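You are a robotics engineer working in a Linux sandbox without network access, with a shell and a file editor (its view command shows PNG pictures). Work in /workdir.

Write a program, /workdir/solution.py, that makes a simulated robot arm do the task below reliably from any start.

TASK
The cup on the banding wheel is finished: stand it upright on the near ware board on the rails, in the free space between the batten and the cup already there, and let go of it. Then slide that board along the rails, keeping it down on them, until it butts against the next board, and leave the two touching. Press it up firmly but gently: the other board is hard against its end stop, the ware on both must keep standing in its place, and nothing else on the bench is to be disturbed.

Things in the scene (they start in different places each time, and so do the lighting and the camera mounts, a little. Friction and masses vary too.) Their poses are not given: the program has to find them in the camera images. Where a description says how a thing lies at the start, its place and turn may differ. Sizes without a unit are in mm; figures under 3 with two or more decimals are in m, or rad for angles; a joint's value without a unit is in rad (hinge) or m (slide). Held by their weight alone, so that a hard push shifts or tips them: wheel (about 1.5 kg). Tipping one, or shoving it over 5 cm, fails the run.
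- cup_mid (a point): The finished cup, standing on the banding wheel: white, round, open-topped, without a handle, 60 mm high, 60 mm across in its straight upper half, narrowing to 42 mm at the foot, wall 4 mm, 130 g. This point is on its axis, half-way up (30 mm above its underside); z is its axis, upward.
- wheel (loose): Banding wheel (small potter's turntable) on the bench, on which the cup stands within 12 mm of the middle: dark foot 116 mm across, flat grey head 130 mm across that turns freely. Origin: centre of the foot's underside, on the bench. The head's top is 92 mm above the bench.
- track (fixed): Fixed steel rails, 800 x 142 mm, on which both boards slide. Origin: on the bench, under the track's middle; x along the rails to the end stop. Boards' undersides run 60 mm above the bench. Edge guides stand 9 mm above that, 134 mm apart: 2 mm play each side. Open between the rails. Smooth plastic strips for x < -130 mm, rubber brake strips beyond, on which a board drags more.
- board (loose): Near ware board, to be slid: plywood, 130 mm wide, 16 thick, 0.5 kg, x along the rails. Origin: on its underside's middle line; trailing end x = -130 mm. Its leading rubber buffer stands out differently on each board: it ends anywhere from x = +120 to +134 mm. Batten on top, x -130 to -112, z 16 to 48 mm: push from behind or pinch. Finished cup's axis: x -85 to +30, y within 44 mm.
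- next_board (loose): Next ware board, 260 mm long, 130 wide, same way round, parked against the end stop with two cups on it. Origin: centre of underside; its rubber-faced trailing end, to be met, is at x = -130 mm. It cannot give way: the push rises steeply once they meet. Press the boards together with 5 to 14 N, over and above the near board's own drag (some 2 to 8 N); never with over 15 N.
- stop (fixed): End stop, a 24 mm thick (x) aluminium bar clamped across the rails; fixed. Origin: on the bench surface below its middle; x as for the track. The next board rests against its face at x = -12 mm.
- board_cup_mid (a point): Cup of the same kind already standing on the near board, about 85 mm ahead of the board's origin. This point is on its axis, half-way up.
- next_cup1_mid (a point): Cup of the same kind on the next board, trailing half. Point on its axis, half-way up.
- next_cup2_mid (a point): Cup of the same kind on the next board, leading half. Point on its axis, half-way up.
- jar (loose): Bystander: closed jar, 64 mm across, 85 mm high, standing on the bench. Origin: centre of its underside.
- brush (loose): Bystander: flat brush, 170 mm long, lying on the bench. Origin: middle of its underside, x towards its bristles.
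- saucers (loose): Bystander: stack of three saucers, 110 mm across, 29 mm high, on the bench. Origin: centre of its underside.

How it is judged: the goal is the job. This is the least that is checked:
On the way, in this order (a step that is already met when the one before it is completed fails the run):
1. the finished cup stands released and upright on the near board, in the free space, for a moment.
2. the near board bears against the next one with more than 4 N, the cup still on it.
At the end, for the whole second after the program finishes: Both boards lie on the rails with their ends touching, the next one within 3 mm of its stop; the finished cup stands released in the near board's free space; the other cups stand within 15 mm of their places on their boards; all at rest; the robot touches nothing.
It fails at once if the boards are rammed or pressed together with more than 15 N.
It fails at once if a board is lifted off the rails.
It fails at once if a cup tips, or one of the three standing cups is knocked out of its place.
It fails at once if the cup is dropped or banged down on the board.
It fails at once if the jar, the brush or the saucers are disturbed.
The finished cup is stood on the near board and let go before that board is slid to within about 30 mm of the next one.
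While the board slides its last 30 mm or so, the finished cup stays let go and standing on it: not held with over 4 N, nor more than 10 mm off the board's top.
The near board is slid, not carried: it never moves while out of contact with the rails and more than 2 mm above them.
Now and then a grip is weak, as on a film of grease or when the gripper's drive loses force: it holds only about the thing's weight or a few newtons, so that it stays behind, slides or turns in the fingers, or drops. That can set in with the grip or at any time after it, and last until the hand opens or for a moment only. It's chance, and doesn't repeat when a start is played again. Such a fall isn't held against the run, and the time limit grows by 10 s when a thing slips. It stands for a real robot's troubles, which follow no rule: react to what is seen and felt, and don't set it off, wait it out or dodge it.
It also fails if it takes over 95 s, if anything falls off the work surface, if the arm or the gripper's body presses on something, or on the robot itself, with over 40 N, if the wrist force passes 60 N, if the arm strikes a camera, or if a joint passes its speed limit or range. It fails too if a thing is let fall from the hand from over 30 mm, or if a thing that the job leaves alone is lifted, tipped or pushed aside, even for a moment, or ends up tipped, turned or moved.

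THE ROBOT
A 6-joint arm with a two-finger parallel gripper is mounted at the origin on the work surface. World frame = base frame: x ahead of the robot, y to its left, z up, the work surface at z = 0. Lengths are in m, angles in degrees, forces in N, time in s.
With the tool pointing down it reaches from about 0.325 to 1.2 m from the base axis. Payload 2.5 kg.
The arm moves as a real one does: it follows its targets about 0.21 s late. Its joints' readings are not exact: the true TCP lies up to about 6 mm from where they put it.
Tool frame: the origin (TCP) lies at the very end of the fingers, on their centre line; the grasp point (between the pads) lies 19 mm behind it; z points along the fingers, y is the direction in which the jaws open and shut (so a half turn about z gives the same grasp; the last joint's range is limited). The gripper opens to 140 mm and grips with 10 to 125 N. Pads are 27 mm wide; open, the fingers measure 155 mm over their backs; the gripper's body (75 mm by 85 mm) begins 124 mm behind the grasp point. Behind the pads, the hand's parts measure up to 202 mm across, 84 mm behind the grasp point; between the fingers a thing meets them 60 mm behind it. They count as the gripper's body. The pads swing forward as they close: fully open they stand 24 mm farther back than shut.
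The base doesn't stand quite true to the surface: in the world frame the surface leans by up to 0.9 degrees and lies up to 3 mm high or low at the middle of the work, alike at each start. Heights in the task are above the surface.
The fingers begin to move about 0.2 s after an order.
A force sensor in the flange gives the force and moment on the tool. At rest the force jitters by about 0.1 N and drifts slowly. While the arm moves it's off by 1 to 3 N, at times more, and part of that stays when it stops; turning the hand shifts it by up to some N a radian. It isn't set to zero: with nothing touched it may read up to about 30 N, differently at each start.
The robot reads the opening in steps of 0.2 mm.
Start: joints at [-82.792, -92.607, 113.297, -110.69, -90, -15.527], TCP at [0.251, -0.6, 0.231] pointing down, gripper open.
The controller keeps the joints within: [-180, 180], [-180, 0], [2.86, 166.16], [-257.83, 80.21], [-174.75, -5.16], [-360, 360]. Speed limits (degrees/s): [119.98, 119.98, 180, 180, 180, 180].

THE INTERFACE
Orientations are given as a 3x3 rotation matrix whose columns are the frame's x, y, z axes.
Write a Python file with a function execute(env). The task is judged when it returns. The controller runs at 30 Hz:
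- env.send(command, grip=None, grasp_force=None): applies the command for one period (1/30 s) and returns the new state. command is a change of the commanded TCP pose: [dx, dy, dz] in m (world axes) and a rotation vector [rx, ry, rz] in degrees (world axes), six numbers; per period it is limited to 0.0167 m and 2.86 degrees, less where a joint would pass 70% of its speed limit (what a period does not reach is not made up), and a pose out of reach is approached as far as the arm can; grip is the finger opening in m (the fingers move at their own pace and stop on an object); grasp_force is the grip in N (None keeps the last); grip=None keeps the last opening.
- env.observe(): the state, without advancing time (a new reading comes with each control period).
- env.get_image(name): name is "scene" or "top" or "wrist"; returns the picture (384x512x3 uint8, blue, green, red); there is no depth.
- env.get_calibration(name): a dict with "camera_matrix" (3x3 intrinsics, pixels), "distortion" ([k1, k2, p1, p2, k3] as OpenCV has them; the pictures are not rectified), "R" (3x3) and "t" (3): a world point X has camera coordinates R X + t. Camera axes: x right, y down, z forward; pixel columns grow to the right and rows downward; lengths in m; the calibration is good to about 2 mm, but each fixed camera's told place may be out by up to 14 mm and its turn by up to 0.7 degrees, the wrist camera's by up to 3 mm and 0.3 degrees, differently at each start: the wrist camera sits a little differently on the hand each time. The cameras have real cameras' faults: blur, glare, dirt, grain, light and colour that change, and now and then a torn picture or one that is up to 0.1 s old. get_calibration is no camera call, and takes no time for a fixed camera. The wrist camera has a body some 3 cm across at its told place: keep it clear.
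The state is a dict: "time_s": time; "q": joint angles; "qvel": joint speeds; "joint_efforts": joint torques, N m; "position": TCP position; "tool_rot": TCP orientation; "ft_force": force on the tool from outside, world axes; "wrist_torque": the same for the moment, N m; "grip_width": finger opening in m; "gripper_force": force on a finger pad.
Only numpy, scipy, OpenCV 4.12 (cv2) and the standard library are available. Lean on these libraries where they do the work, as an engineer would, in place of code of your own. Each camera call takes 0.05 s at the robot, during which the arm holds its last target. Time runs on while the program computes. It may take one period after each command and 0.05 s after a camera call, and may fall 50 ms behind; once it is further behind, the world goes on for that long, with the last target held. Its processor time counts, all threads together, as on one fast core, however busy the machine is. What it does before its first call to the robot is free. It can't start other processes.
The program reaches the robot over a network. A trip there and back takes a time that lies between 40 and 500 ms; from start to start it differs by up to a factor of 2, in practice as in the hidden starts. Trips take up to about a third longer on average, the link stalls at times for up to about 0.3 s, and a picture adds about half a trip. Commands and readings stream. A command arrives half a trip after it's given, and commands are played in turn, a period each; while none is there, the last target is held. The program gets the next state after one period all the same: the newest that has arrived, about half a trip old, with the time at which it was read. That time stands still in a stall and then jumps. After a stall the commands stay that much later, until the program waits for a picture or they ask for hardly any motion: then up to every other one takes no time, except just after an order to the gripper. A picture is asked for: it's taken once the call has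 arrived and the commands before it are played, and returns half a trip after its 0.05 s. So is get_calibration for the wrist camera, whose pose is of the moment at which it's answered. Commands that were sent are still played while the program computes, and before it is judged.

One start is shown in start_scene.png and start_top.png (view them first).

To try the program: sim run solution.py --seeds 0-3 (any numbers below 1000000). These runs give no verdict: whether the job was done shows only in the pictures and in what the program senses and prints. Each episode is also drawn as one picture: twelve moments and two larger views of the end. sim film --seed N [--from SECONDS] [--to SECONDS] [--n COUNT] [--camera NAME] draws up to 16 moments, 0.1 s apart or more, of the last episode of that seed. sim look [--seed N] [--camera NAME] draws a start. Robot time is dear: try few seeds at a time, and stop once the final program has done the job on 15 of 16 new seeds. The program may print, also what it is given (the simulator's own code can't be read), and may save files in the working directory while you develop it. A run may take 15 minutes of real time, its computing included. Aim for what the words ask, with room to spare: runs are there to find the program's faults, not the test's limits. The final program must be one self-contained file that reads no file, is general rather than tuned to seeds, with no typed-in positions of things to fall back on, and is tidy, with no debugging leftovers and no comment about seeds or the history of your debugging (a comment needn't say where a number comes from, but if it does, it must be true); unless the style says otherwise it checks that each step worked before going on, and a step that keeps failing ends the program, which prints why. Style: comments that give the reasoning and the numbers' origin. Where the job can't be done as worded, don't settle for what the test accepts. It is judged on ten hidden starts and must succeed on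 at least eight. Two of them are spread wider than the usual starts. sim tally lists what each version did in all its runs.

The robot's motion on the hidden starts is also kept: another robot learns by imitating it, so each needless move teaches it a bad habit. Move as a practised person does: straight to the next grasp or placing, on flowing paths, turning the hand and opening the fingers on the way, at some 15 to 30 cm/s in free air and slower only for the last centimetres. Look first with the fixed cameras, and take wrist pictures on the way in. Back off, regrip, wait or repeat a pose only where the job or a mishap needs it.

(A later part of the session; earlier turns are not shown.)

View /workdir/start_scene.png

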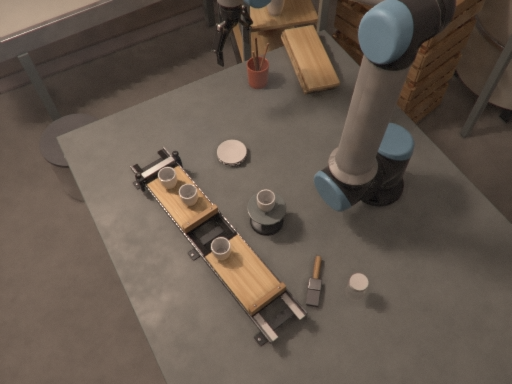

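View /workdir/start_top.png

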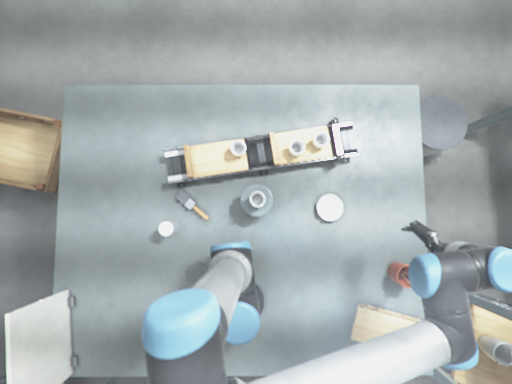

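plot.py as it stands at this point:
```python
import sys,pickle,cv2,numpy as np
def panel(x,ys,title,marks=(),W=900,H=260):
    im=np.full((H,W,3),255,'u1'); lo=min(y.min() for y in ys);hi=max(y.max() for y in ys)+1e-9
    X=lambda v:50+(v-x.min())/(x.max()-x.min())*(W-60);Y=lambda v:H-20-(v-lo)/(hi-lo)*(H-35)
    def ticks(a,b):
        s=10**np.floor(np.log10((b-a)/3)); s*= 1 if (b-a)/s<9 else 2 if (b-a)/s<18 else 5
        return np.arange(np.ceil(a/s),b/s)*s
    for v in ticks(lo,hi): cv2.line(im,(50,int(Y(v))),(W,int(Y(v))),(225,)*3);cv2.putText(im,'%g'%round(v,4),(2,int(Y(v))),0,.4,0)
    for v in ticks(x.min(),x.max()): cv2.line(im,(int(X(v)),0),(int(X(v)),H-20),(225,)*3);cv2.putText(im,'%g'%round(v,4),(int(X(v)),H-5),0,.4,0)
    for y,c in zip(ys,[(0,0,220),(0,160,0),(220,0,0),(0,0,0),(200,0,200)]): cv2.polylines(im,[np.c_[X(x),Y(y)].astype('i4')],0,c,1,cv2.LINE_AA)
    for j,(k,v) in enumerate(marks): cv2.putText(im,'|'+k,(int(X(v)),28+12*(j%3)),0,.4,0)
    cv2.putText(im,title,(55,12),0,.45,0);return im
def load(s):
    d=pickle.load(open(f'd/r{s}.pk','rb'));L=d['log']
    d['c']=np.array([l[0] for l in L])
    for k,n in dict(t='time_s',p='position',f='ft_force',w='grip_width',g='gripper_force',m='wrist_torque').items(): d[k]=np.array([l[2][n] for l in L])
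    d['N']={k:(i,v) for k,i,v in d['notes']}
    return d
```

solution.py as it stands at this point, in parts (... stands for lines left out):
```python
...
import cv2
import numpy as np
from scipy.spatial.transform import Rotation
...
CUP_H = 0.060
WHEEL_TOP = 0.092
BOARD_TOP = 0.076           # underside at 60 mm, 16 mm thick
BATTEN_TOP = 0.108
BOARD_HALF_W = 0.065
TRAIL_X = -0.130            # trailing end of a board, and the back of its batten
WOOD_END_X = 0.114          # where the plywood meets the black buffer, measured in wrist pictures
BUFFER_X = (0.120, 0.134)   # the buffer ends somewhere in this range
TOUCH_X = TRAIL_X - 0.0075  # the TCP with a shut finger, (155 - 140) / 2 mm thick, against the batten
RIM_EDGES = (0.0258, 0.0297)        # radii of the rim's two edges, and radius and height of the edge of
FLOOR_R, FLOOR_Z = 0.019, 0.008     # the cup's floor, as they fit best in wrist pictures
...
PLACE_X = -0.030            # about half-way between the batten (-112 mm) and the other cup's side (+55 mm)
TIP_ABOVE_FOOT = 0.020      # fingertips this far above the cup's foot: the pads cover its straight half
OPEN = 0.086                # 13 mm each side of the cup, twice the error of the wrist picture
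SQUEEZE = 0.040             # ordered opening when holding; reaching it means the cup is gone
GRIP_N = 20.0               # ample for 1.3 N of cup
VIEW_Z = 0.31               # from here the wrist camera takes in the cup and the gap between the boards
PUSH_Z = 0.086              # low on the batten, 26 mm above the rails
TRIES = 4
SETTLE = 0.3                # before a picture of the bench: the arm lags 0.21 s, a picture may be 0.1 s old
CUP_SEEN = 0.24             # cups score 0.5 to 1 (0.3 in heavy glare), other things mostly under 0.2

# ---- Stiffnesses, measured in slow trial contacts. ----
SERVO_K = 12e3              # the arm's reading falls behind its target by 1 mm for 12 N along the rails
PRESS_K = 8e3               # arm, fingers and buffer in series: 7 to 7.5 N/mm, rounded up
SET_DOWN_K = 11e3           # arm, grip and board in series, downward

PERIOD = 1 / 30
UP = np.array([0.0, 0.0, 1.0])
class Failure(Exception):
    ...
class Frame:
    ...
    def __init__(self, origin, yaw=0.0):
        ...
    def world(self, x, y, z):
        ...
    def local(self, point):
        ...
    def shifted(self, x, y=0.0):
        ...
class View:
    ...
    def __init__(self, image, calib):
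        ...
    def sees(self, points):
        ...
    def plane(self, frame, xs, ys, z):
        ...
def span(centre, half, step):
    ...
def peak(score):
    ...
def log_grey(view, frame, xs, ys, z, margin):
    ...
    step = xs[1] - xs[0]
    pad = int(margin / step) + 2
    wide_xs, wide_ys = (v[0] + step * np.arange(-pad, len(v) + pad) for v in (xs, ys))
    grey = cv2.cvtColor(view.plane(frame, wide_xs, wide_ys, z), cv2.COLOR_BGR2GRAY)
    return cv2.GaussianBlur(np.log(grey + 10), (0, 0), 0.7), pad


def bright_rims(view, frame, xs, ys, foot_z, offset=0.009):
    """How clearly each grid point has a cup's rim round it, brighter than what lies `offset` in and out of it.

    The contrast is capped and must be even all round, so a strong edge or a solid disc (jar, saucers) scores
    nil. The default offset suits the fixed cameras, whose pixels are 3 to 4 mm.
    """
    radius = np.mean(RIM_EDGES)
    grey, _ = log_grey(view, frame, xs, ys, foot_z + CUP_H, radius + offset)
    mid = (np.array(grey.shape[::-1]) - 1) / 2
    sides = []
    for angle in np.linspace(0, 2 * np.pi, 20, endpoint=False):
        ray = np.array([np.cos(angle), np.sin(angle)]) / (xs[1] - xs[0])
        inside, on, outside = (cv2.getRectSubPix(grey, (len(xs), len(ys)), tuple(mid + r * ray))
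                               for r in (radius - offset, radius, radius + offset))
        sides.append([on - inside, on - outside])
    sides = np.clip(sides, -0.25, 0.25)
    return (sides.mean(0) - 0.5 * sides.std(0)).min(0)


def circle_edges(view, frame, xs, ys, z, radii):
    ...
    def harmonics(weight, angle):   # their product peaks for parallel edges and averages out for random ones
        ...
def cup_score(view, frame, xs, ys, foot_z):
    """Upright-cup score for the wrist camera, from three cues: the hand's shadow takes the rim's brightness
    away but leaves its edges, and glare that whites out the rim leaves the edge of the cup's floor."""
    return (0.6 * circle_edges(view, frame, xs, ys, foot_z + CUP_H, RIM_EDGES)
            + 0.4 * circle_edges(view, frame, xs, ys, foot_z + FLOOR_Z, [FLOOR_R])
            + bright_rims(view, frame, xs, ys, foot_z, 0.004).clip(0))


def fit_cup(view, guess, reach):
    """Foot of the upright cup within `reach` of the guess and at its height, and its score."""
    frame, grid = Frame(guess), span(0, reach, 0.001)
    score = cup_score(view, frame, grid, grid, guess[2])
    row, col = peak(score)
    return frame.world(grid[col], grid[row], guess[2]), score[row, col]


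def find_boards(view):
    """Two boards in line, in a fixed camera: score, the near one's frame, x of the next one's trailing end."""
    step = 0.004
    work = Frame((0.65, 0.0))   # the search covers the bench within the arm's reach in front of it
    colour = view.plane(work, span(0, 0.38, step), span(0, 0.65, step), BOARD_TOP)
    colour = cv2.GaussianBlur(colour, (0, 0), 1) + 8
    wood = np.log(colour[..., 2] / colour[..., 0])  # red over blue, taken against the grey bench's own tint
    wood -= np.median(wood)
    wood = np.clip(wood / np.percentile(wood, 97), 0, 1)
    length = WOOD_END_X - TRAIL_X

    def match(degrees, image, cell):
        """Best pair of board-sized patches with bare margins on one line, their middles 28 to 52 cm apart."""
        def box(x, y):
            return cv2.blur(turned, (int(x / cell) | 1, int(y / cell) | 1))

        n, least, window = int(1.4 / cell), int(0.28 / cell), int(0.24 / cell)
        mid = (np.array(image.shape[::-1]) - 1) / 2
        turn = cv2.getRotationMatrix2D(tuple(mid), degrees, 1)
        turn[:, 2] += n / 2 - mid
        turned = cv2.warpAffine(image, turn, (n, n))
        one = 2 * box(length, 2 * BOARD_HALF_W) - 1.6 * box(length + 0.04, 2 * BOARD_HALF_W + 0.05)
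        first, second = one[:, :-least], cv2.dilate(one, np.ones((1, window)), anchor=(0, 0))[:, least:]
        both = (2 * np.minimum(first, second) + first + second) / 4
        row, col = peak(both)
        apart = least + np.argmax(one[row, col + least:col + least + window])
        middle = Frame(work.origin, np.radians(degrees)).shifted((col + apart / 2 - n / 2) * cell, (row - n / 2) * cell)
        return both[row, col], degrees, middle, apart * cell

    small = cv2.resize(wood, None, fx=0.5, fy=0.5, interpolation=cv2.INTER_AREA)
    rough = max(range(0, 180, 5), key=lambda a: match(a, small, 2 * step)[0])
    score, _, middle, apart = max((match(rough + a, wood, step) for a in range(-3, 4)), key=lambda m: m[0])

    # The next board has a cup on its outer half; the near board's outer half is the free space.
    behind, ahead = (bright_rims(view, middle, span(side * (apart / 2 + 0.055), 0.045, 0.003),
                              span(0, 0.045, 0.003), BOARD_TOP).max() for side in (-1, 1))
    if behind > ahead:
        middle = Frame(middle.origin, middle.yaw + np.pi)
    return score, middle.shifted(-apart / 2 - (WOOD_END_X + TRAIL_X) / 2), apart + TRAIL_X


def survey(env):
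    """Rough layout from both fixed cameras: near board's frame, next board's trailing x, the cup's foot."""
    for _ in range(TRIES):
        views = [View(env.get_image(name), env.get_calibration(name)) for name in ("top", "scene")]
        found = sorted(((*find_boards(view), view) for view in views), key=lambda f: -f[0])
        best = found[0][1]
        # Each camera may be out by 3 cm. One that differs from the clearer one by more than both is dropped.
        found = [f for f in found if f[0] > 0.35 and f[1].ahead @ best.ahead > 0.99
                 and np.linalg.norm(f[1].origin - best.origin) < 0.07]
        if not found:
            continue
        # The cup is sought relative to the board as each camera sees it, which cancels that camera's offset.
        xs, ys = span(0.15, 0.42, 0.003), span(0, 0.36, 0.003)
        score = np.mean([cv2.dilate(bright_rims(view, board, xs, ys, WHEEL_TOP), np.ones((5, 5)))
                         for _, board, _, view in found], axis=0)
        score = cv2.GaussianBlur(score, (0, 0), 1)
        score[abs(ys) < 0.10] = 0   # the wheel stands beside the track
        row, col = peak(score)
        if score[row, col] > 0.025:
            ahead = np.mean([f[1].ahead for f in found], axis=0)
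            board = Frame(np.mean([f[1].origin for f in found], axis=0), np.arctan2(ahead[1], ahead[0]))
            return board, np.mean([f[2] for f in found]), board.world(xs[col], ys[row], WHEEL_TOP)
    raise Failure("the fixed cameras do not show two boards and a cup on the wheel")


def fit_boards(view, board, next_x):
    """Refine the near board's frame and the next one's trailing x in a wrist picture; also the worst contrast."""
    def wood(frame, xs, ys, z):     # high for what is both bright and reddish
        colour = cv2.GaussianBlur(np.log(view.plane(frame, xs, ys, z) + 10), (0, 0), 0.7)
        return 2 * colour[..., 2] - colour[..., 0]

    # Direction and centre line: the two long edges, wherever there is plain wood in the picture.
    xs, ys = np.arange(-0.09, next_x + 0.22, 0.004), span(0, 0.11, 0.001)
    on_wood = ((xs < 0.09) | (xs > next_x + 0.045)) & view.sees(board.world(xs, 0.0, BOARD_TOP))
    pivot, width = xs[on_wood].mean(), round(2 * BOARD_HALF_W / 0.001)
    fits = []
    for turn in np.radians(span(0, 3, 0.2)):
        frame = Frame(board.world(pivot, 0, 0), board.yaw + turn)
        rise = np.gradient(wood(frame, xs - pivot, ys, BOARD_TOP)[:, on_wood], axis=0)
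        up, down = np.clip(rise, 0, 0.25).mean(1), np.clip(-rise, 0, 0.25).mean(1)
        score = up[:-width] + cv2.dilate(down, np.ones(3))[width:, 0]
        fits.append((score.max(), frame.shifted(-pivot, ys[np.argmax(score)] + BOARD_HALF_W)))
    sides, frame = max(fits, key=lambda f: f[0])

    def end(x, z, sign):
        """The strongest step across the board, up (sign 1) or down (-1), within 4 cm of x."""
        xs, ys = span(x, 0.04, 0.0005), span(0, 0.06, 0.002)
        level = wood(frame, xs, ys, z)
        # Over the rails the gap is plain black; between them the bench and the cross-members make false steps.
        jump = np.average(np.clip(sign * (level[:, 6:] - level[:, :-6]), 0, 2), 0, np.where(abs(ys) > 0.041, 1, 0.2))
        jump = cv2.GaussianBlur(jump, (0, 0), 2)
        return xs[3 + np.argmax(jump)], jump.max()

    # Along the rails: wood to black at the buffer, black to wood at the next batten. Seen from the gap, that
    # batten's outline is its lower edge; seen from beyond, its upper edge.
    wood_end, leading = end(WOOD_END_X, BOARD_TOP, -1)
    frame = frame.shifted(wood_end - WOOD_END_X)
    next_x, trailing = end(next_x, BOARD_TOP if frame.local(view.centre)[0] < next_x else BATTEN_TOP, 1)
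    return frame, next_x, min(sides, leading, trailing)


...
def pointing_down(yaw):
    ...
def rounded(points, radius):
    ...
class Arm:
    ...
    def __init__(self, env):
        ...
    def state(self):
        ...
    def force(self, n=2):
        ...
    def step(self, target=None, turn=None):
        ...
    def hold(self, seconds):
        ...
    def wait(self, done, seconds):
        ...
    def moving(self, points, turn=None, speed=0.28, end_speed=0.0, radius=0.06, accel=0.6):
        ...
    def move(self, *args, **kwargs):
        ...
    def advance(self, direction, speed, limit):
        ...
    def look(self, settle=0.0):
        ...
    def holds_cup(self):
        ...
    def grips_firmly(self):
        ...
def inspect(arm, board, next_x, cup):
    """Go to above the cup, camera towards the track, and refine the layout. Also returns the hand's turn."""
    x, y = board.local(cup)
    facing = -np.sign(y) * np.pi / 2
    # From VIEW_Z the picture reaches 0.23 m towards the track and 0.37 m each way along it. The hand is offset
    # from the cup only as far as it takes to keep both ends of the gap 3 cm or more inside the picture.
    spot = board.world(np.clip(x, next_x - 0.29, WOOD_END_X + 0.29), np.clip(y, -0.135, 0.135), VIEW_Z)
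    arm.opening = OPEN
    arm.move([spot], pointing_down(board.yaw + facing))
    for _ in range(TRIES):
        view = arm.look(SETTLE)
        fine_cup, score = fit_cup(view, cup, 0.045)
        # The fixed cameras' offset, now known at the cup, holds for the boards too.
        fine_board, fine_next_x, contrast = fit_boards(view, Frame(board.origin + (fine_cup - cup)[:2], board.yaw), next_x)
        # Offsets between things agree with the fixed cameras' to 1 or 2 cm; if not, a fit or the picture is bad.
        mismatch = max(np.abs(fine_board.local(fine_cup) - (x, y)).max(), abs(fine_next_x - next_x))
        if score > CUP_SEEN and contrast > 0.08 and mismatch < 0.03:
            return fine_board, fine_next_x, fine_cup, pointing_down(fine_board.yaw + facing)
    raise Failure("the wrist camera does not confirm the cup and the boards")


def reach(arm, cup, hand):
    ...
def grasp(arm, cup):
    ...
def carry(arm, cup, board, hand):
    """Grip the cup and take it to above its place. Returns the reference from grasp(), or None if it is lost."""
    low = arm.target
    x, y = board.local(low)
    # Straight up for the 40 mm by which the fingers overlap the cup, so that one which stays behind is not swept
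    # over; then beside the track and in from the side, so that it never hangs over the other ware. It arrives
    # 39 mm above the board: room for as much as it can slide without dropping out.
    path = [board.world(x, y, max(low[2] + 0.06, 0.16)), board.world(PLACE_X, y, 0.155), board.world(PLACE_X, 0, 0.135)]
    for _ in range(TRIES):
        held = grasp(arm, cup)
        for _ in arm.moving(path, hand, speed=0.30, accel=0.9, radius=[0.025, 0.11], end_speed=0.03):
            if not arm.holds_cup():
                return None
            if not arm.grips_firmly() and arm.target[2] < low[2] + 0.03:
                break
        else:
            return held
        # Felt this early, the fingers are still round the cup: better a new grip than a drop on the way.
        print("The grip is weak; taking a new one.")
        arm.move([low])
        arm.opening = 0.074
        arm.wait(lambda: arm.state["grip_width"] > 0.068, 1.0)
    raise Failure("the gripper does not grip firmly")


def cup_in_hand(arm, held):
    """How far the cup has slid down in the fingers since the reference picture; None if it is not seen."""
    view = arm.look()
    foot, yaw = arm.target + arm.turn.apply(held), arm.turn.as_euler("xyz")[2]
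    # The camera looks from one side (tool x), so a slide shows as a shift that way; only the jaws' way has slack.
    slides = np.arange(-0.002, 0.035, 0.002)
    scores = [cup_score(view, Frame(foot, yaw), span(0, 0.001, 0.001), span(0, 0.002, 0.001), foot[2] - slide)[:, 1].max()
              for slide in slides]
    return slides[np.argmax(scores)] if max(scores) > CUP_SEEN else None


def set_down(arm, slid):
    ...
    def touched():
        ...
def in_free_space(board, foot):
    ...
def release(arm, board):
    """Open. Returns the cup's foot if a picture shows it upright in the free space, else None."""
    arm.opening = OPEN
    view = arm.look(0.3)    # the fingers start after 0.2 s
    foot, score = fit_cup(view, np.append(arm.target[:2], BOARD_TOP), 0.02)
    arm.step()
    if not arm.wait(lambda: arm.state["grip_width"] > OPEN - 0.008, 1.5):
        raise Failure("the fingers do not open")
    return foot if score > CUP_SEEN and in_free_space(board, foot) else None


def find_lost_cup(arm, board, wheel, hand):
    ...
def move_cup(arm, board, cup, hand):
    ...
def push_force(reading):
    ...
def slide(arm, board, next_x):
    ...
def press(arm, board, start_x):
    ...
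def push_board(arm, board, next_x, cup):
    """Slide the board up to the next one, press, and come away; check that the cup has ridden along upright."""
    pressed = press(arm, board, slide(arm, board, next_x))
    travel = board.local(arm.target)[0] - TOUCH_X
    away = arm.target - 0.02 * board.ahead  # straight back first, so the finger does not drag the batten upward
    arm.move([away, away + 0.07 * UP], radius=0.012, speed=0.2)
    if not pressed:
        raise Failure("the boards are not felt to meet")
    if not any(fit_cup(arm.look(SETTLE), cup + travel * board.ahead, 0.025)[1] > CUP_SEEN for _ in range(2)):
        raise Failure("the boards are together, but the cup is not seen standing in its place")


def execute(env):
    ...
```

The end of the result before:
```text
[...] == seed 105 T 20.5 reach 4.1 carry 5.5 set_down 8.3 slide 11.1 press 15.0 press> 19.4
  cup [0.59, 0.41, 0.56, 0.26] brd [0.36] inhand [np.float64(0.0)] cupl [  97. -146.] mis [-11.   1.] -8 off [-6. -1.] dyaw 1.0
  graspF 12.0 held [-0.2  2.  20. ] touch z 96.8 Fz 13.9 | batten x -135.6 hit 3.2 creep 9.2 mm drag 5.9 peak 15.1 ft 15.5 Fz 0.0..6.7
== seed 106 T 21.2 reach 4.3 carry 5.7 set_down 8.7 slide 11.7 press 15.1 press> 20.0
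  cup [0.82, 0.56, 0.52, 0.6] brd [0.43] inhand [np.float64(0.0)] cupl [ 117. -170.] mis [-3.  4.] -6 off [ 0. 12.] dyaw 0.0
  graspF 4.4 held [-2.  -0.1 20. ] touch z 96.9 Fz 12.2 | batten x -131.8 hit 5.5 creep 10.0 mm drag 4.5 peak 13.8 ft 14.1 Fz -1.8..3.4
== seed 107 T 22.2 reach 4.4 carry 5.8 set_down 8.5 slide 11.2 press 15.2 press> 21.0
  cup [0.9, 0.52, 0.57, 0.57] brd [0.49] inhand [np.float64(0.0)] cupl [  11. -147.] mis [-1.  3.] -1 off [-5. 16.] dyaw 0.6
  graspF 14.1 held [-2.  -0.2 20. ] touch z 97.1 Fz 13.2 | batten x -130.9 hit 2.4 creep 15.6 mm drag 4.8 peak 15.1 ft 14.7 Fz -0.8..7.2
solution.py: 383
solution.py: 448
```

```bash
cd /workdir; cat > t10.py <<'E'
from plot import *
import solution as S
from solution import *
rng=np.random.default_rng(0)
def deg(im,g,n,b=0):
    x=im.astype('f4')
    if b: x=cv2.GaussianBlur(x,(0,0),b)
    return np.clip(x*g+rng.normal(0,n,im.shape),0,255).astype('u1')
class E:
    def __init__(s,v,*a): s.v=dict(top=v[0],scene=v[1]);s.a=a
    def get_image(s,n): return deg(s.v[n][0],*s.a)
    def get_calibration(s,n): return s.v[n][1]
for s in [*range(16),*range(100,108)]:
    d=load(s);N=d['N'];(o,yaw),nx,cup,_=N['inspect>'][1];b=Frame(o,yaw);out=[]
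    for a in ((1,0),(1.7,3),(.35,4),(1,12),(1,3,1.2)):
        try: b0,n0,c0=survey(E(d['views'],*a))
        except Failure: out.append('SURVEYFAIL');continue
        v=View(deg(d['views'][2][0],*a),d['views'][2][1])
        c,sc=fit_cup(v,c0,.045);f,n,ct=fit_boards(v,Frame(b0.origin+(c-c0)[:2],b0.yaw),n0)
        mis=max(np.abs(f.local(c)-b0.local(c0)).max(),abs(n-n0))
        out.append('%s c%.0f/%.2f b%+.0f,%+.0f,%+.1f g%+.1f m%.0f'%('ok' if sc>CUP_SEEN and ct>.08 and mis<.03 else 'NO',np.linalg.norm(c-cup)*1e3,sc,*(b.local(f.origin)*1e3),np.degrees(np.sin(f.yaw-yaw)),(n-nx)*1e3,mis*1e3))
    print(s,' | '.join(out))
E
python3 t10.py; ls -t pics | head -9
```

```bash
cd /workdir; python3 -c "
import cv2,glob,numpy as np
f=[sorted(glob.glob(f'pics/film_*_{s}.png'))[-1] for s in range(100,108)]
im=[cv2.imread(x)[675:] for x in f]
cv2.imwrite('b.png',cv2.resize(np.vstack([np.hstack(im[i:i+2]) for i in range(0,8,2)]),None,fx=.8,fy=.8,interpolation=cv2.INTER_AREA))"
```

View /workdir/b.png

```text
0 ok c1/0.29 b+1,+0,-0.2 g-0.5 m10 | NO c1/0.13 b+17,+0,+0.0 g-17.0 m41 | ok c1/0.30 b+1,+0,-0.2 g-0.5 m10 | ok c1/0.27 b+1,+0,-0.2 g-0.5 m9 | ok c0/0.33 b+1,+0,-0.2 g-1.5 m11
1 ok c1/1.02 b+0,-0,+0.0 g-1.0 m1 | ok c1/0.70 b+1,-0,-0.1 g-2.0 m6 | ok c1/0.92 b+0,+1,-0.1 g-0.5 m3 | ok c1/0.96 b+0,-0,+0.0 g-0.5 m3 | ok c1/0.72 b+1,-0,-0.1 g-2.5 m4
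2 ok c1/0.80 b+0,+0,+0.0 g-0.5 m17 | ok c1/0.37 b+1,-1,+0.2 g-2.5 m26 | ok c1/0.79 b+0,+0,+0.0 g-0.5 m18 | ok c1/0.74 b+0,+0,+0.1 g-1.0 m17 | ok c1/0.57 b+1,+0,-0.1 g-1.5 m20
3 ok c0/0.93 b+0,-0,+0.0 g-0.5 m14 | ok c0/0.54 b+1,-5,+0.7 g-2.0 m4 | ok c0/0.90 b+0,-0,+0.0 g-0.5 m14 | ok c0/0.84 b+1,-1,+0.1 g-1.0 m14 | ok c0/0.58 b+1,-1,+0.2 g-2.0 m16
4 ok c0/0.97 b+0,+0,+0.0 g+0.0 m7 | ok c0/0.35 b+0,-0,-0.2 g-0.5 m10 | ok c0/0.91 b+0,+0,+0.0 g+0.5 m7 | ok c0/0.86 b+0,+0,+0.0 g+0.5 m4 | ok c1/0.75 b+350,-0,+0.1 g+2.0 m4
5 ok c0/0.85 b+0,+0,+0.0 g+0.0 m4 | SURVEYFAIL | ok c0/0.80 b-0,+1,+0.0 g+1.0 m5 | ok c1/0.81 b+0,+0,+0.2 g+0.0 m3 | ok c1/0.66 b+1,+0,+0.0 g-2.0 m8
6 ok c0/0.71 b+0,+0,+0.0 g+0.0 m5 | NO c6/0.11 b+1,+0,+0.2 g-1.5 m8 | ok c0/0.64 b+0,+0,+0.0 g+0.0 m7 | ok c0/0.63 b-0,-0,+0.0 g+0.0 m3 | ok c0/0.55 b+1,-1,+0.2 g-1.5 m7
7 ok c0/0.92 b+0,+0,+0.0 g+0.0 m7 | ok c1/0.46 b+0,+1,-0.1 g-0.5 m7 | ok c0/0.81 b-0,+1,-0.1 g+0.5 m6 | ok c0/0.85 b-0,+1,-0.2 g+0.5 m6 | ok c1/0.48 b+1,+1,-0.2 g-1.0 m10
8 ok c0/0.87 b-0,+0,+0.0 g+0.0 m11 | ok c0/0.29 b+0,-1,+0.2 g-1.0 m19 | ok c0/0.87 b-1,+0,+0.0 g+1.0 m11 | ok c0/0.82 b-0,+0,+0.0 g+0.0 m11 | SURVEYFAIL
9 ok c0/0.90 b-0,+0,+0.0 g+0.0 m5 | NO c172/0.23 b+nan,+nan,+9.3 g-151.5 mnan | ok c0/0.84 b-0,-0,+0.1 g+0.5 m6 | ok c0/0.84 b-0,-0,+0.2 g+0.0 m5 | ok c0/0.68 b+1,+1,+0.0 g-1.5 m4
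10 ok c0/0.71 b-0,+0,+0.0 g+0.0 m2 | ok c1/0.24 b+1,+0,+0.0 g-1.5 m3 | ok c1/0.68 b-0,+0,+0.0 g+0.5 m3 | ok c1/0.68 b-0,-1,+0.2 g+0.0 m3 | SURVEYFAIL
11 ok c0/1.01 b-0,-0,+0.0 g+0.0 m9 | ok c0/0.36 b+1,-0,+0.1 g-1.0 m10 | ok c0/1.00 b-0,+1,+0.1 g+1.0 m6 | ok c0/0.97 b-0,+1,+0.1 g+0.5 m9 | ok c0/0.88 b+1,+1,+0.0 g-1.5 m10
12 ok c0/0.88 b-0,+0,+0.0 g+0.0 m14 | NO c1/0.74 b+0,-1,-0.1 g-0.5 m33 | ok c1/0.84 b-0,+0,+0.0 g+0.0 m8 | ok c1/0.82 b-0,+0,+0.0 g+0.0 m11 | ok c0/0.61 b+1,-0,-0.2 g-2.0 m15
13 ok c0/0.85 b-0,+0,+0.0 g+0.0 m6 | ok c1/0.30 b+7,-1,-0.1 g-8.0 m12 | ok c0/0.77 b-0,+0,+0.0 g+0.0 m6 | ok c0/0.77 b-0,-0,+0.0 g+0.0 m6 | ok c0/0.64 b+1,+1,-0.2 g-1.5 m3
14 ok c0/0.62 b-0,+1,+0.0 g+0.0 m6 | NO c1/0.22 b+1,-8,+0.2 g-1.0 m22 | ok c0/0.61 b-0,-0,+0.0 g+0.5 m6 | ok c0/0.56 b-0,+1,+0.0 g+0.0 m3 | ok c0/0.42 b+1,-0,+0.0 g-1.5 m7
15 ok c0/0.67 b-0,-0,+0.0 g+0.0 m20 | NO c1/0.21 b+0,-0,-1.1 g-1.0 m9 | ok c0/0.66 b+0,+0,+0.0 g+0.5 m5 | ok c1/0.64 b+0,+0,+0.0 g+0.0 m3 | ok c1/0.45 b+0,-0,+0.0 g-1.5 m24
100 ok c0/1.04 b+0,+0,+0.0 g+0.0 m9 | NO c1/0.31 b+13,+0,+0.4 g-9.5 m39 | ok c0/1.00 b-1,-1,+0.0 g+1.0 m8 | ok c0/0.95 b+0,-1,+0.0 g+0.0 m9 | ok c0/0.85 b+1,-1,-0.2 g-2.5 m14
101 ok c0/0.99 b+0,+0,+0.0 g+0.0 m8 | ok c1/0.30 b+1,-1,+0.3 g-1.0 m20 | ok c0/0.96 b+0,+0,+0.0 g+0.5 m3 | ok c0/0.94 b+0,-1,+0.2 g+0.0 m9 | ok c0/0.83 b+1,-1,+0.2 g-2.0 m13
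102 ok c0/0.81 b+0,+0,+0.0 g+0.0 m15 | NO c1/0.53 b+0,-1,+0.0 g-1.0 m31 | ok c0/0.77 b-0,+1,-0.2 g+0.5 m8 | ok c0/0.76 b+0,+0,+0.0 g+0.0 m15 | ok c0/0.56 b+1,-1,+0.0 g-1.5 m20
103 ok c0/0.76 b+0,+0,+0.0 g+0.0 m10 | NO c309/0.17 b+nan,+nan,+10.5 g-73.0 mnan | ok c1/0.68 b-0,+1,-0.1 g+0.5 m3 | ok c0/0.66 b+0,+0,+0.0 g+0.0 m10 | SURVEYFAIL
104 ok c0/0.90 b+0,+0,+0.0 g+0.0 m3 | ok c1/0.36 b+0,-0,-0.1 g-0.5 m15 | ok c0/0.86 b-0,+0,+0.0 g+1.0 m3 | ok c0/0.84 b-0,+1,-0.2 g+1.0 m5 | ok c1/0.70 b+323,+0,+0.1 g-9.5 m10
105 ok c0/0.59 b+0,+0,+0.0 g+0.0 m11 | SURVEYFAIL | ok c0/0.57 b-0,+1,+0.0 g+0.5 m11 | ok c0/0.55 b-0,-0,+0.0 g+0.5 m11 | ok c0/0.42 b+364,+2,-0.2 g+0.5 m7
106 ok c0/0.82 b+0,+0,+0.0 g+0.0 m6 | ok c1/0.29 b+1,+1,+0.0 g-2.0 m8 | ok c0/0.79 b-1,-0,+0.0 g+1.0 m7 | ok c0/0.76 b-0,-0,+0.0 g+0.0 m4 | ok c1/0.60 b+1,-0,+0.0 g-1.5 m4
107 ok c0/0.90 b+0,+0,+0.0 g+0.0 m3 | ok c0/0.59 b+0,-0,+0.0 g-0.5 m3 | ok c0/0.85 b+0,+0,+0.0 g+0.5 m3 | ok c0/0.85 b+0,+0,+0.0 g+0.0 m3 | ok c0/0.76 b+1,+0,-0.2 g-1.5 m4
film_52_107.png
film_52_106.png
film_52_105.png
film_52_104.png
film_52_103.png
film_52_102.png
film_52_101.png
film_52_100.png
part_1_6.png
/workdir/solution.py:238: RuntimeWarning: Mean of empty slice.
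  pivot, width = xs[on_wood].mean(), round(2 * BOARD_HALF_W / 0.001)
numpy/_core/_methods.py:144: RuntimeWarning: invalid value encountered in scalar divide
  ret = ret.dtype.type(ret / rcount)
/workdir/solution.py:243: RuntimeWarning: Mean of empty slice.
  up, down = np.clip(rise, 0, 0.25).mean(1), np.clip(-rise, 0, 0.25).mean(1)
numpy/_core/_methods.py:136: RuntimeWarning: invalid value encountered in divide
  ret = um.true_divide(
```

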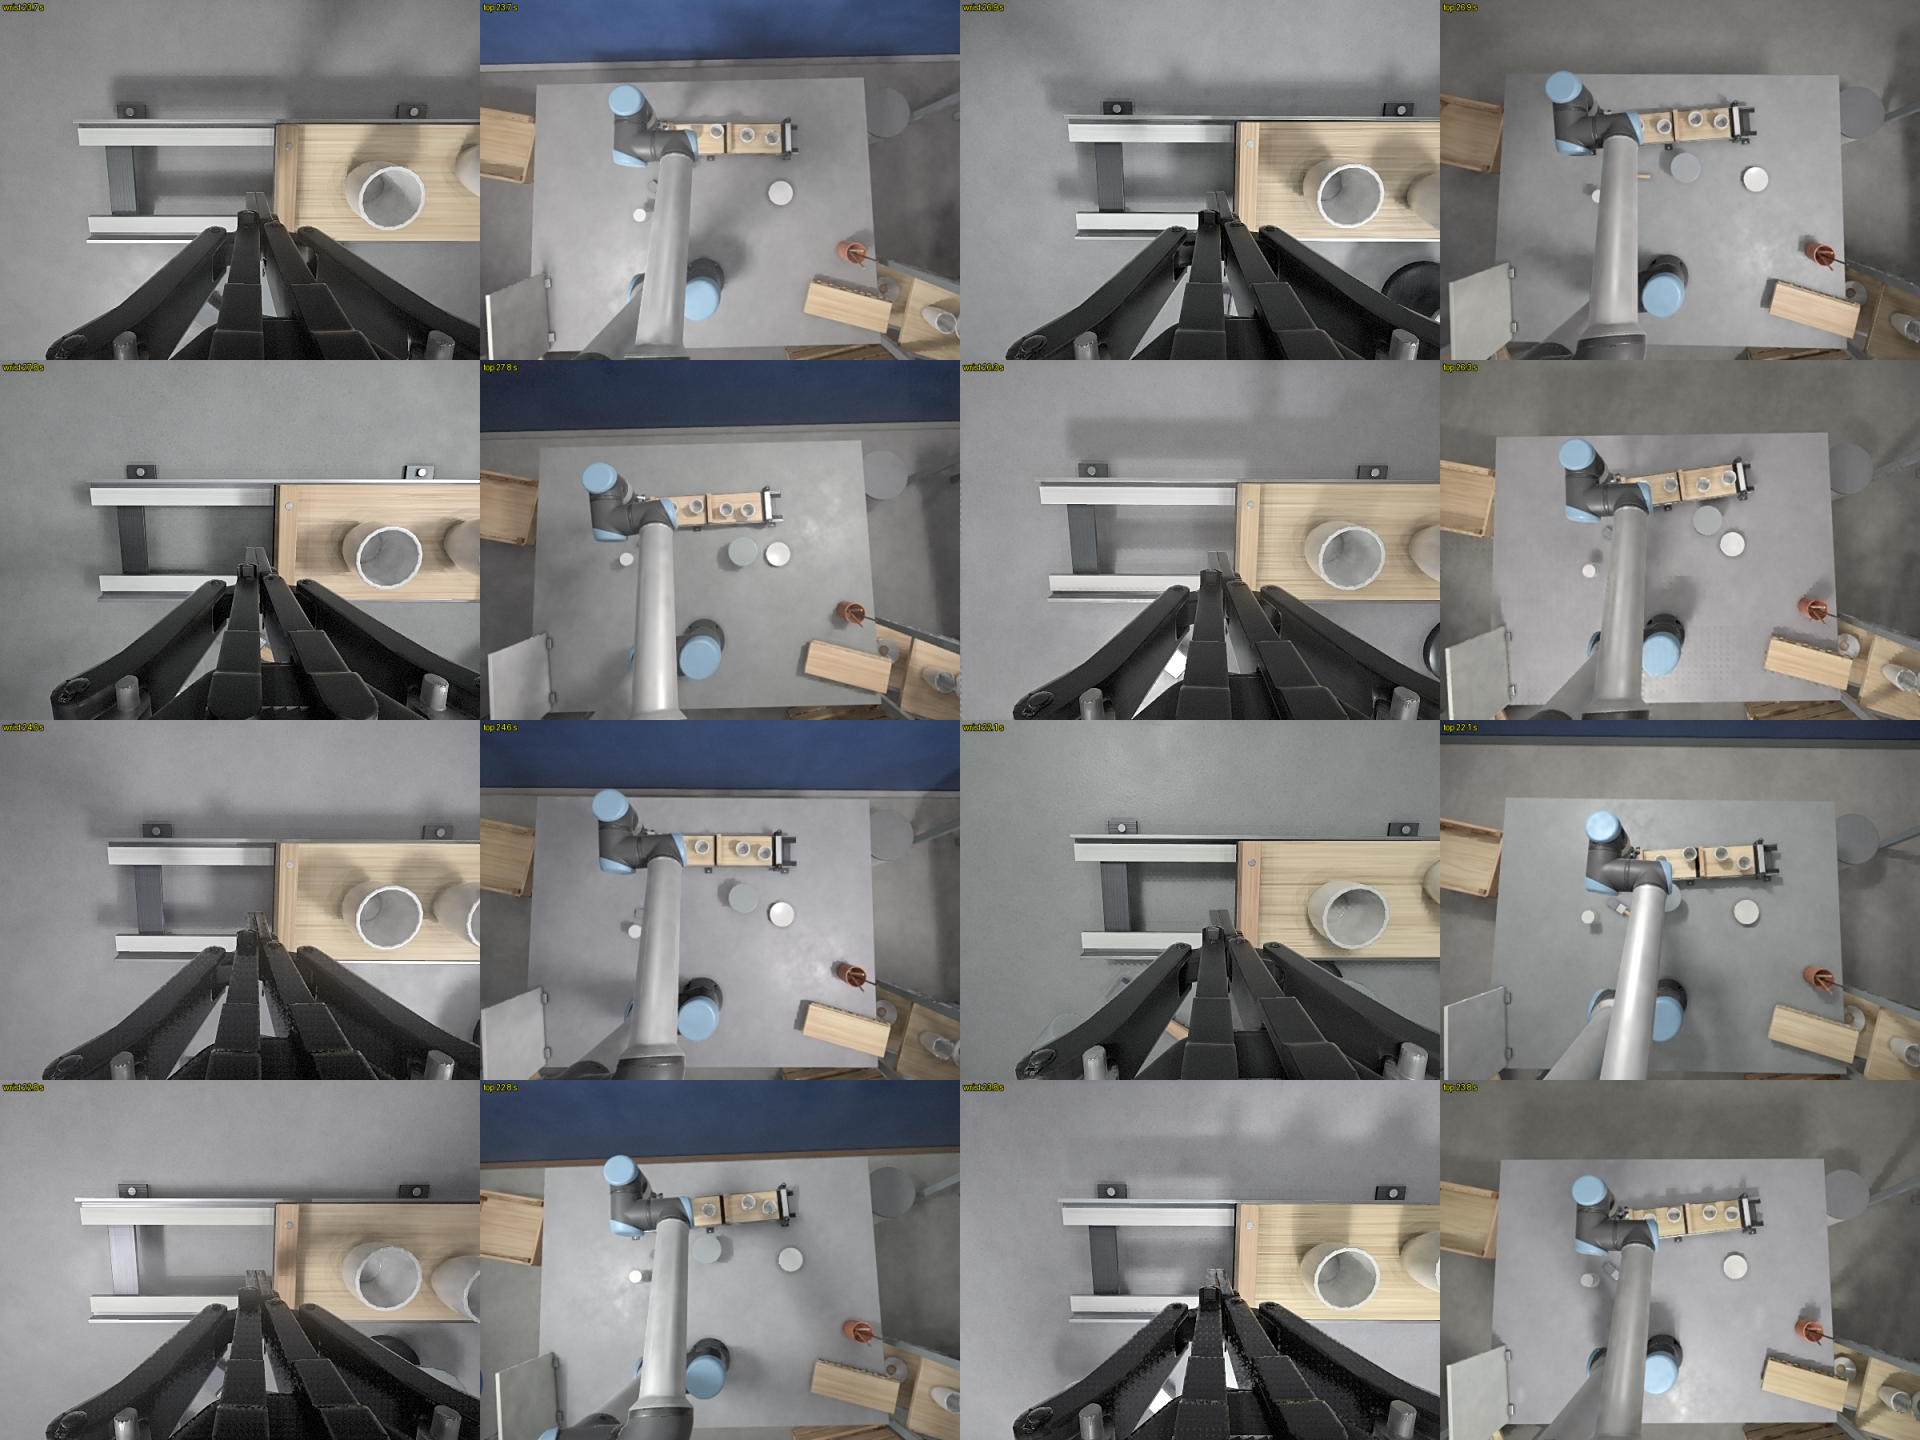

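```bash
cd /workdir; python3 - <<'E'
s=open('solution.py').read()
def R(a,b):
    global s
    assert s.count(a)==1,a
    s=s.replace(a,b)
R("offset=0.009):","inward=0.016, outward=0.012):")
R("brighter than what lies `offset` in and out of it.","brighter than what lies just inside and outside.")
R("The default offset suits the fixed cameras, whose pixels are 3 to 4 mm.","The default distances suit the fixed cameras, which blur the rim over a centimetre or so.")
R("foot_z + CUP_H, radius + offset)","foot_z + CUP_H, radius + outward)")
R("(radius - offset, radius, radius + offset)","(radius - inward, radius, radius + outward)")
R("foot_z, 0.004).clip","foot_z, 0.004, 0.004).clip")
R("np.log(view.plane(frame, xs, ys, z) + 10), (0, 0), 0.7)\n        return 2","np.log(view.plane(frame, xs, ys, z) + 60), (0, 0), 0.7)\n        return 2")
R("# high for what is both bright and reddish","# high for what is bright and reddish; the 60 mutes steps between blacks")
a=s.index("    # The next board has a cup on its outer half");b=s.index("def fit_boards")
s=s[:a]+'''    def cup_on(side):
        """Evidence of a cup on a board's outer half: a rim, and a patch where the wood's colour is missing."""
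        xs, ys = span(side * (apart / 2 + 0.05), 0.045, step), span(0, 0.04, step)
        patch = cv2.blur(redness(view, middle, xs, ys), (8, 8))
        return bright_rims(view, middle, xs, ys, BOARD_TOP).max() + patch.max() - patch.min()

    return score, middle, apart, cup_on(1) - cup_on(-1)


def survey(env):
    """Rough layout from both fixed cameras: near board's frame, next board's trailing x, the cup's foot."""
    for _ in range(TRIES):
        views = [View(env.get_image(name), env.get_calibration(name)) for name in ("top", "scene")]
        found = [(view, *find_boards(view)) for view in views]
        best = max(found, key=lambda f: f[1])[2]
        # Each camera may be out by 3 cm. One that differs from the clearer one by more than both is dropped.
        found = [(view, middle, apart, cups) for view, score, middle, apart, cups in found
                 if score > 0.35 and abs(middle.ahead @ best.ahead) > 0.99
                 and np.linalg.norm(middle.origin - best.origin) < 0.07]
        if not found:
            continue
        # The next board has a cup on its outer half, whereas the near board's outer half is the free space.
        forward = sum(cups * middle.ahead for _, middle, _, cups in found)
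        boards = [Frame(middle.origin, middle.yaw + np.pi * (middle.ahead @ forward < 0))
                  .shifted(-apart / 2 - (WOOD_END_X + TRAIL_X) / 2) for _, middle, apart, _ in found]
        # The cup is sought relative to the board as each camera sees it, which cancels most of that camera's offset.
        xs, ys = span(0.15, 0.42, 0.003), span(0, 0.36, 0.003)
        score = np.mean([cv2.dilate(bright_rims(f[0], board, xs, ys, WHEEL_TOP), np.ones((7, 7)))
                         for f, board in zip(found, boards)], axis=0)
        score = cv2.GaussianBlur(score, (0, 0), 1.5)
        score[abs(ys) < 0.10] = 0   # the wheel stands beside the track
        row, col = peak(score)
        if score[row, col] > 0.02:
            ahead = np.mean([board.ahead for board in boards], axis=0)
            board = Frame(np.mean([board.origin for board in boards], axis=0), np.arctan2(ahead[1], ahead[0]))
            return board, np.mean([f[2] for f in found]) + TRAIL_X, board.world(xs[col], ys[row], WHEEL_TOP)
    raise Failure("the fixed cameras do not show two boards and a cup on the wheel")


'''+s[b:]
R('''def find_boards(view):
    """Two boards in line, in a fixed camera: score, the near one's frame, x of the next one's trailing end."""''','''def redness(view, frame, xs, ys):
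    """Log of red over blue at the boards' height: it tells plywood from the grey bench and the white cups."""
    colour = cv2.GaussianBlur(view.plane(frame, xs, ys, BOARD_TOP), (0, 0), 1) + 8
    return np.log(colour[..., 2] / colour[..., 0])


def find_boards(view):
    """Two boards in line, in a fixed camera.

    Returns a score, a frame midway between them, the distance between their middles, and the evidence that
    the frame points towards the next board.
    """''')
R('''    colour = view.plane(work, span(0, 0.38, step), span(0, 0.65, step), BOARD_TOP)
    colour = cv2.GaussianBlur(colour, (0, 0), 1) + 8
    wood = np.log(colour[..., 2] / colour[..., 0])  # red over blue, taken against the grey bench's own tint
    wood -= np.median(wood)
''','''    wood = redness(view, work, span(0, 0.38, step), span(0, 0.65, step))
    wood -= np.median(wood)     # the bench shows the tint of the light
''')
R("CUP_SEEN = 0.24             # cups score 0.5 to 1 (0.3 in heavy glare), other things mostly under 0.2\n",
"""CUP_SEEN = 0.24             # cups score 0.5 to 1 (0.3 in heavy glare), other things mostly under 0.2
CUP_FAINT = 0.14            # enough where another camera or the sense of touch says that a cup is there
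""")
R('''    for _ in range(TRIES):
        view = arm.look(SETTLE)
        fine_cup, score''','''    for needed in (CUP_SEEN, CUP_SEEN, CUP_FAINT, CUP_FAINT):
        view = arm.look(SETTLE)
        fine_cup, score''')
R("if score > CUP_SEEN and contrast > 0.08 and mismatch < 0.03:","if score > needed and contrast > 0.05 and mismatch < 0.035:")
R("return foot if score > CUP_SEEN and","return foot if score > CUP_FAINT and")
R("0.025)[1] > CUP_SEEN for","0.025)[1] > CUP_FAINT for")
R('''        fine_board, fine_next_x, contrast = fit_boards(view, Frame(board.origin + (fine_cup - cup)[:2], board.yaw), next_x)''','''        guess = Frame(board.origin + (fine_cup - cup)[:2], board.yaw)
        fine_board, fine_next_x, contrast = fit_boards(view, guess, next_x)''')
R('''    scores = [cup_score(view, Frame(foot, yaw), span(0, 0.001, 0.001), span(0, 0.002, 0.001), foot[2] - slide)[:, 1].max()
              for slide in slides]''','''    xs, ys = span(0, 0.001, 0.001), span(0, 0.002, 0.001)
    scores = [cup_score(view, Frame(foot, yaw), xs, ys, foot[2] - slid)[:, 1].max() for slid in slides]''')
R('''    path = [board.world(x, y, max(low[2] + 0.06, 0.16)), board.world(PLACE_X, y, 0.155), board.world(PLACE_X, 0, 0.135)]
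''','''    path = [board.world(x, y, max(low[2] + 0.06, 0.16)), board.world(PLACE_X, 0, 0.135)]
    if x > 0.03:    # from farther back, the direct line is clear of the other cups
        path.insert(1, board.world(PLACE_X, y, 0.155))
    radii = [0.025, 0.11][:len(path) - 1]
''')
R("radius=[0.025, 0.11], end","radius=radii, end")
R("    pivot, width = xs","    if not on_wood.any():\n        return board, next_x, 0.0\n    pivot, width = xs")
open('solution.py','w').write(s)
E
python3 t10.py; python3 - <<'E'
from plot import *
from solution import *
for s in [*range(16),*range(100,108)]:
    d=load(s);print(s,[round(float(find_boards(View(*d['views'][k][:2]))[3]),2) for k in (0,1)],end='; ')
E
```

```text
0 ok c1/0.29 b+1,+0,-0.2 g-0.5 m10 | NO c1/0.13 b+17,+0,+0.0 g-17.0 m41 | ok c1/0.30 b+1,+0,-0.2 g-0.5 m10 | ok c1/0.27 b+1,+0,-0.2 g-0.5 m9 | ok c0/0.32 b+1,+0,-0.2 g-1.5 m11
1 ok c1/1.02 b-0,-0,+0.0 g+0.0 m1 | ok c1/0.67 b+0,+0,-0.1 g-1.0 m7 | ok c1/0.92 b+0,+1,-0.1 g+0.0 m3 | ok c1/0.96 b-0,-0,+0.0 g+0.0 m3 | ok c1/0.70 b+1,+0,-0.1 g-1.5 m4
2 ok c1/0.80 b+0,+0,+0.0 g+0.0 m18 | ok c1/0.37 b+1,-1,+0.2 g-1.5 m21 | ok c1/0.75 b+0,-0,+0.1 g+0.0 m4 | ok c1/0.74 b+0,+0,-0.1 g-0.5 m20 | ok c1/0.56 b+1,+0,+0.0 g-1.0 m18
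3 ok c0/0.90 b+0,+0,+0.0 g+0.0 m11 | ok c0/0.58 b+1,-5,+0.7 g-1.5 m7 | ok c0/0.88 b-0,+0,+0.0 g+0.5 m11 | ok c0/0.87 b-0,-1,+0.1 g+0.0 m14 | ok c0/0.59 b+1,-1,+0.2 g-1.0 m12
4 ok c0/0.97 b-1,-0,+0.0 g+1.0 m7 | ok c0/0.34 b+0,-0,-0.2 g+0.0 m10 | ok c0/0.90 b-0,+0,+0.0 g+1.5 m7 | ok c0/0.91 b+0,+0,+0.0 g+0.5 m7 | ok c1/0.75 b+0,+0,+0.0 g+0.5 m9
5 ok c0/0.85 b-1,+1,+0.0 g+1.0 m3 | SURVEYFAIL | ok c0/0.81 b-0,+1,+0.0 g+1.0 m5 | ok c1/0.82 b-0,+0,+0.0 g+1.0 m4 | ok c1/0.69 b-0,+1,+0.0 g+0.0 m3
6 ok c0/0.71 b+0,+0,+0.0 g+0.5 m5 | NO c6/0.12 b+0,+0,+0.2 g-1.0 m8 | ok c0/0.65 b-1,-0,+0.0 g+1.0 m4 | ok c0/0.64 b+0,+0,+0.0 g+0.0 m5 | ok c0/0.53 b+0,-1,+0.2 g+0.0 m5
7 ok c0/0.92 b-0,+1,-0.2 g+0.5 m6 | ok c1/0.46 b+0,+1,-0.1 g+0.0 m7 | ok c0/0.88 b-1,+1,-0.2 g+1.5 m6 | ok c0/0.83 b-0,+1,-0.2 g+0.5 m6 | ok c1/0.48 b+0,+1,-0.2 g+0.0 m8
8 ok c0/0.88 b-1,-1,+0.2 g+1.5 m12 | ok c0/0.30 b+0,-1,+0.2 g-0.5 m22 | ok c0/0.84 b-1,-0,+0.2 g+2.0 m15 | ok c0/0.87 b-1,-0,+0.2 g+1.0 m12 | ok c0/0.71 b-0,-0,+0.2 g+0.5 m18
9 ok c1/0.89 b-1,+0,+0.0 g+0.5 m4 | NO c172/0.24 b+520,+273,+6.3 g+3.0 m0 | ok c0/0.87 b-1,+1,+0.1 g+1.0 m6 | ok c1/0.87 b-0,-0,+0.1 g+0.5 m4 | ok c0/0.69 b+0,+1,+0.0 g-0.5 m12
10 ok c0/0.71 b-0,+0,+0.0 g+0.5 m3 | ok c1/0.25 b+0,+0,+0.0 g-0.5 m4 | ok c1/0.67 b-1,-0,+0.0 g+1.0 m3 | ok c1/0.68 b-1,+0,+0.0 g+1.0 m3 | SURVEYFAIL
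11 ok c0/1.01 b-0,+1,+0.0 g+0.5 m9 | ok c0/0.36 b+0,+0,+0.1 g+0.0 m12 | ok c0/0.99 b-0,+1,+0.1 g+1.0 m9 | ok c0/0.95 b-1,+1,+0.0 g+1.0 m9 | ok c0/0.88 b+0,+1,+0.0 g+0.0 m10
12 ok c1/0.89 b-0,+0,+0.0 g+0.5 m11 | ok c1/0.76 b-0,-0,-0.1 g+0.5 m23 | ok c1/0.79 b-1,+0,+0.0 g+9.0 m11 | ok c1/0.84 b-1,+0,+0.0 g+9.0 m8 | ok c0/0.61 b+0,-0,-0.2 g+0.0 m14
13 ok c0/0.85 b-0,+0,+0.0 g+0.0 m6 | ok c1/0.30 b+0,-1,-0.1 g-1.5 m8 | ok c0/0.78 b-1,+1,-0.2 g+1.0 m5 | ok c0/0.77 b-0,+0,+0.0 g+0.5 m3 | ok c1/0.63 b+0,+1,-0.2 g-0.5 m2
14 ok c0/0.62 b-0,-1,+0.2 g+1.0 m6 | NO c0/0.20 b+1,-7,+0.2 g-0.5 m22 | ok c0/0.57 b-1,-0,+0.1 g+2.0 m3 | ok c1/0.52 b-0,-0,+0.1 g+0.5 m3 | ok c0/0.40 b+0,-0,+0.0 g-0.0 m6
15 ok c1/0.69 b-0,-0,+0.0 g+1.0 m8 | NO c1/0.22 b+0,-6,-0.2 g-0.5 m8 | NO c1/0.67 b-1,-0,+0.0 g+1.0 m34 | ok c1/0.62 b-0,-0,+0.0 g+1.0 m11 | ok c1/0.46 b+1,+0,+0.0 g-0.5 m9
100 ok c0/1.04 b-1,+0,+0.0 g+1.0 m8 | ok c1/0.31 b-0,-0,+0.4 g+0.5 m28 | ok c0/0.99 b-1,-0,+0.0 g+2.0 m6 | ok c0/0.98 b-0,-1,+0.0 g+1.0 m8 | ok c0/0.85 b+0,-1,-0.2 g-0.5 m12
101 ok c0/0.97 b-0,-0,+0.0 g+0.5 m8 | ok c1/0.33 b+0,-1,+0.3 g-0.5 m16 | ok c0/0.97 b-0,+0,+0.0 g+1.5 m8 | ok c0/0.95 b-0,+0,+0.0 g+0.5 m8 | ok c0/0.82 b+0,-0,+0.2 g+0.0 m15
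102 ok c0/0.81 b-1,-0,+0.0 g+1.0 m15 | ok c1/0.54 b+0,-1,+0.0 g-0.5 m28 | ok c0/0.77 b-1,-0,+0.0 g+1.5 m12 | ok c0/0.72 b+0,-0,+0.0 g+0.5 m15 | ok c0/0.59 b+0,-1,+0.0 g-0.5 m16
103 ok c0/0.71 b-1,+1,+0.0 g+1.0 m6 | NO c309/0.17 b+342,+284,-7.6 g-6.5 m0 | ok c0/0.64 b-1,+1,+0.0 g+1.0 m6 | ok c0/0.66 b-1,+2,-0.2 g+1.0 m18 | ok c0/0.50 b+0,+0,+0.0 g+0.0 m19
104 ok c0/0.89 b-0,+0,+0.0 g+1.0 m6 | ok c0/0.37 b-0,+1,-0.2 g+1.0 m17 | ok c0/0.87 b-1,+1,-0.2 g+2.0 m4 | ok c0/0.86 b-0,+1,-0.2 g+1.5 m5 | ok c1/0.69 b+0,+1,-0.2 g+0.0 m4
105 ok c0/0.58 b-0,+1,+0.0 g+0.5 m11 | NO c507/0.07 b+687,+296,+5.5 g-100.5 m0 | ok c1/0.58 b-0,+1,+0.1 g+1.0 m9 | ok c0/0.54 b-0,+1,+0.0 g+0.5 m11 | ok c1/0.42 b+0,-0,+0.1 g+0.0 m8
106 ok c0/0.82 b-1,-0,+0.0 g+1.5 m4 | ok c1/0.27 b+0,+1,+0.0 g+0.0 m6 | ok c0/0.79 b-0,+1,+0.0 g+1.5 m4 | ok c0/0.77 b-1,-0,+0.0 g+1.5 m4 | ok c1/0.62 b-0,-0,+0.0 g+0.5 m4
107 ok c0/0.90 b-0,+0,-0.2 g+1.0 m1 | ok c1/0.61 b+0,+0,-0.2 g+0.0 m2 | ok c0/0.87 b-1,+0,+0.0 g+1.5 m3 | ok c1/0.85 b-0,+0,-0.2 g+0.5 m2 | ok c0/0.78 b+0,+0,+0.0 g+0.0 m4
0 [-0.36, -0.39]; 1 [-0.38, -0.41]; 2 [-0.41, -0.24]; 3 [-0.24, -0.37]; 4 [-0.33, -0.28]; 5 [-0.35, -0.36]; 6 [-0.38, -0.4]; 7 [-0.28, -0.4]; 8 [-0.3, -0.39]; 9 [-0.21, -0.28]; 10 [-0.44, -0.38]; 11 [-0.32, -0.29]; 12 [-0.35, -0.27]; 13 [-0.33, -0.37]; 14 [-0.29, -0.42]; 15 [-0.35, -0.25]; 100 [-0.36, -0.43]; 101 [-0.37, -0.27]; 102 [-0.29, -0.35]; 103 [-0.38, -0.37]; 104 [-0.42, -0.31]; 105 [-0.19, -0.25]; 106 [-0.39, -0.41]; 107 [-0.43, -0.42];
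```

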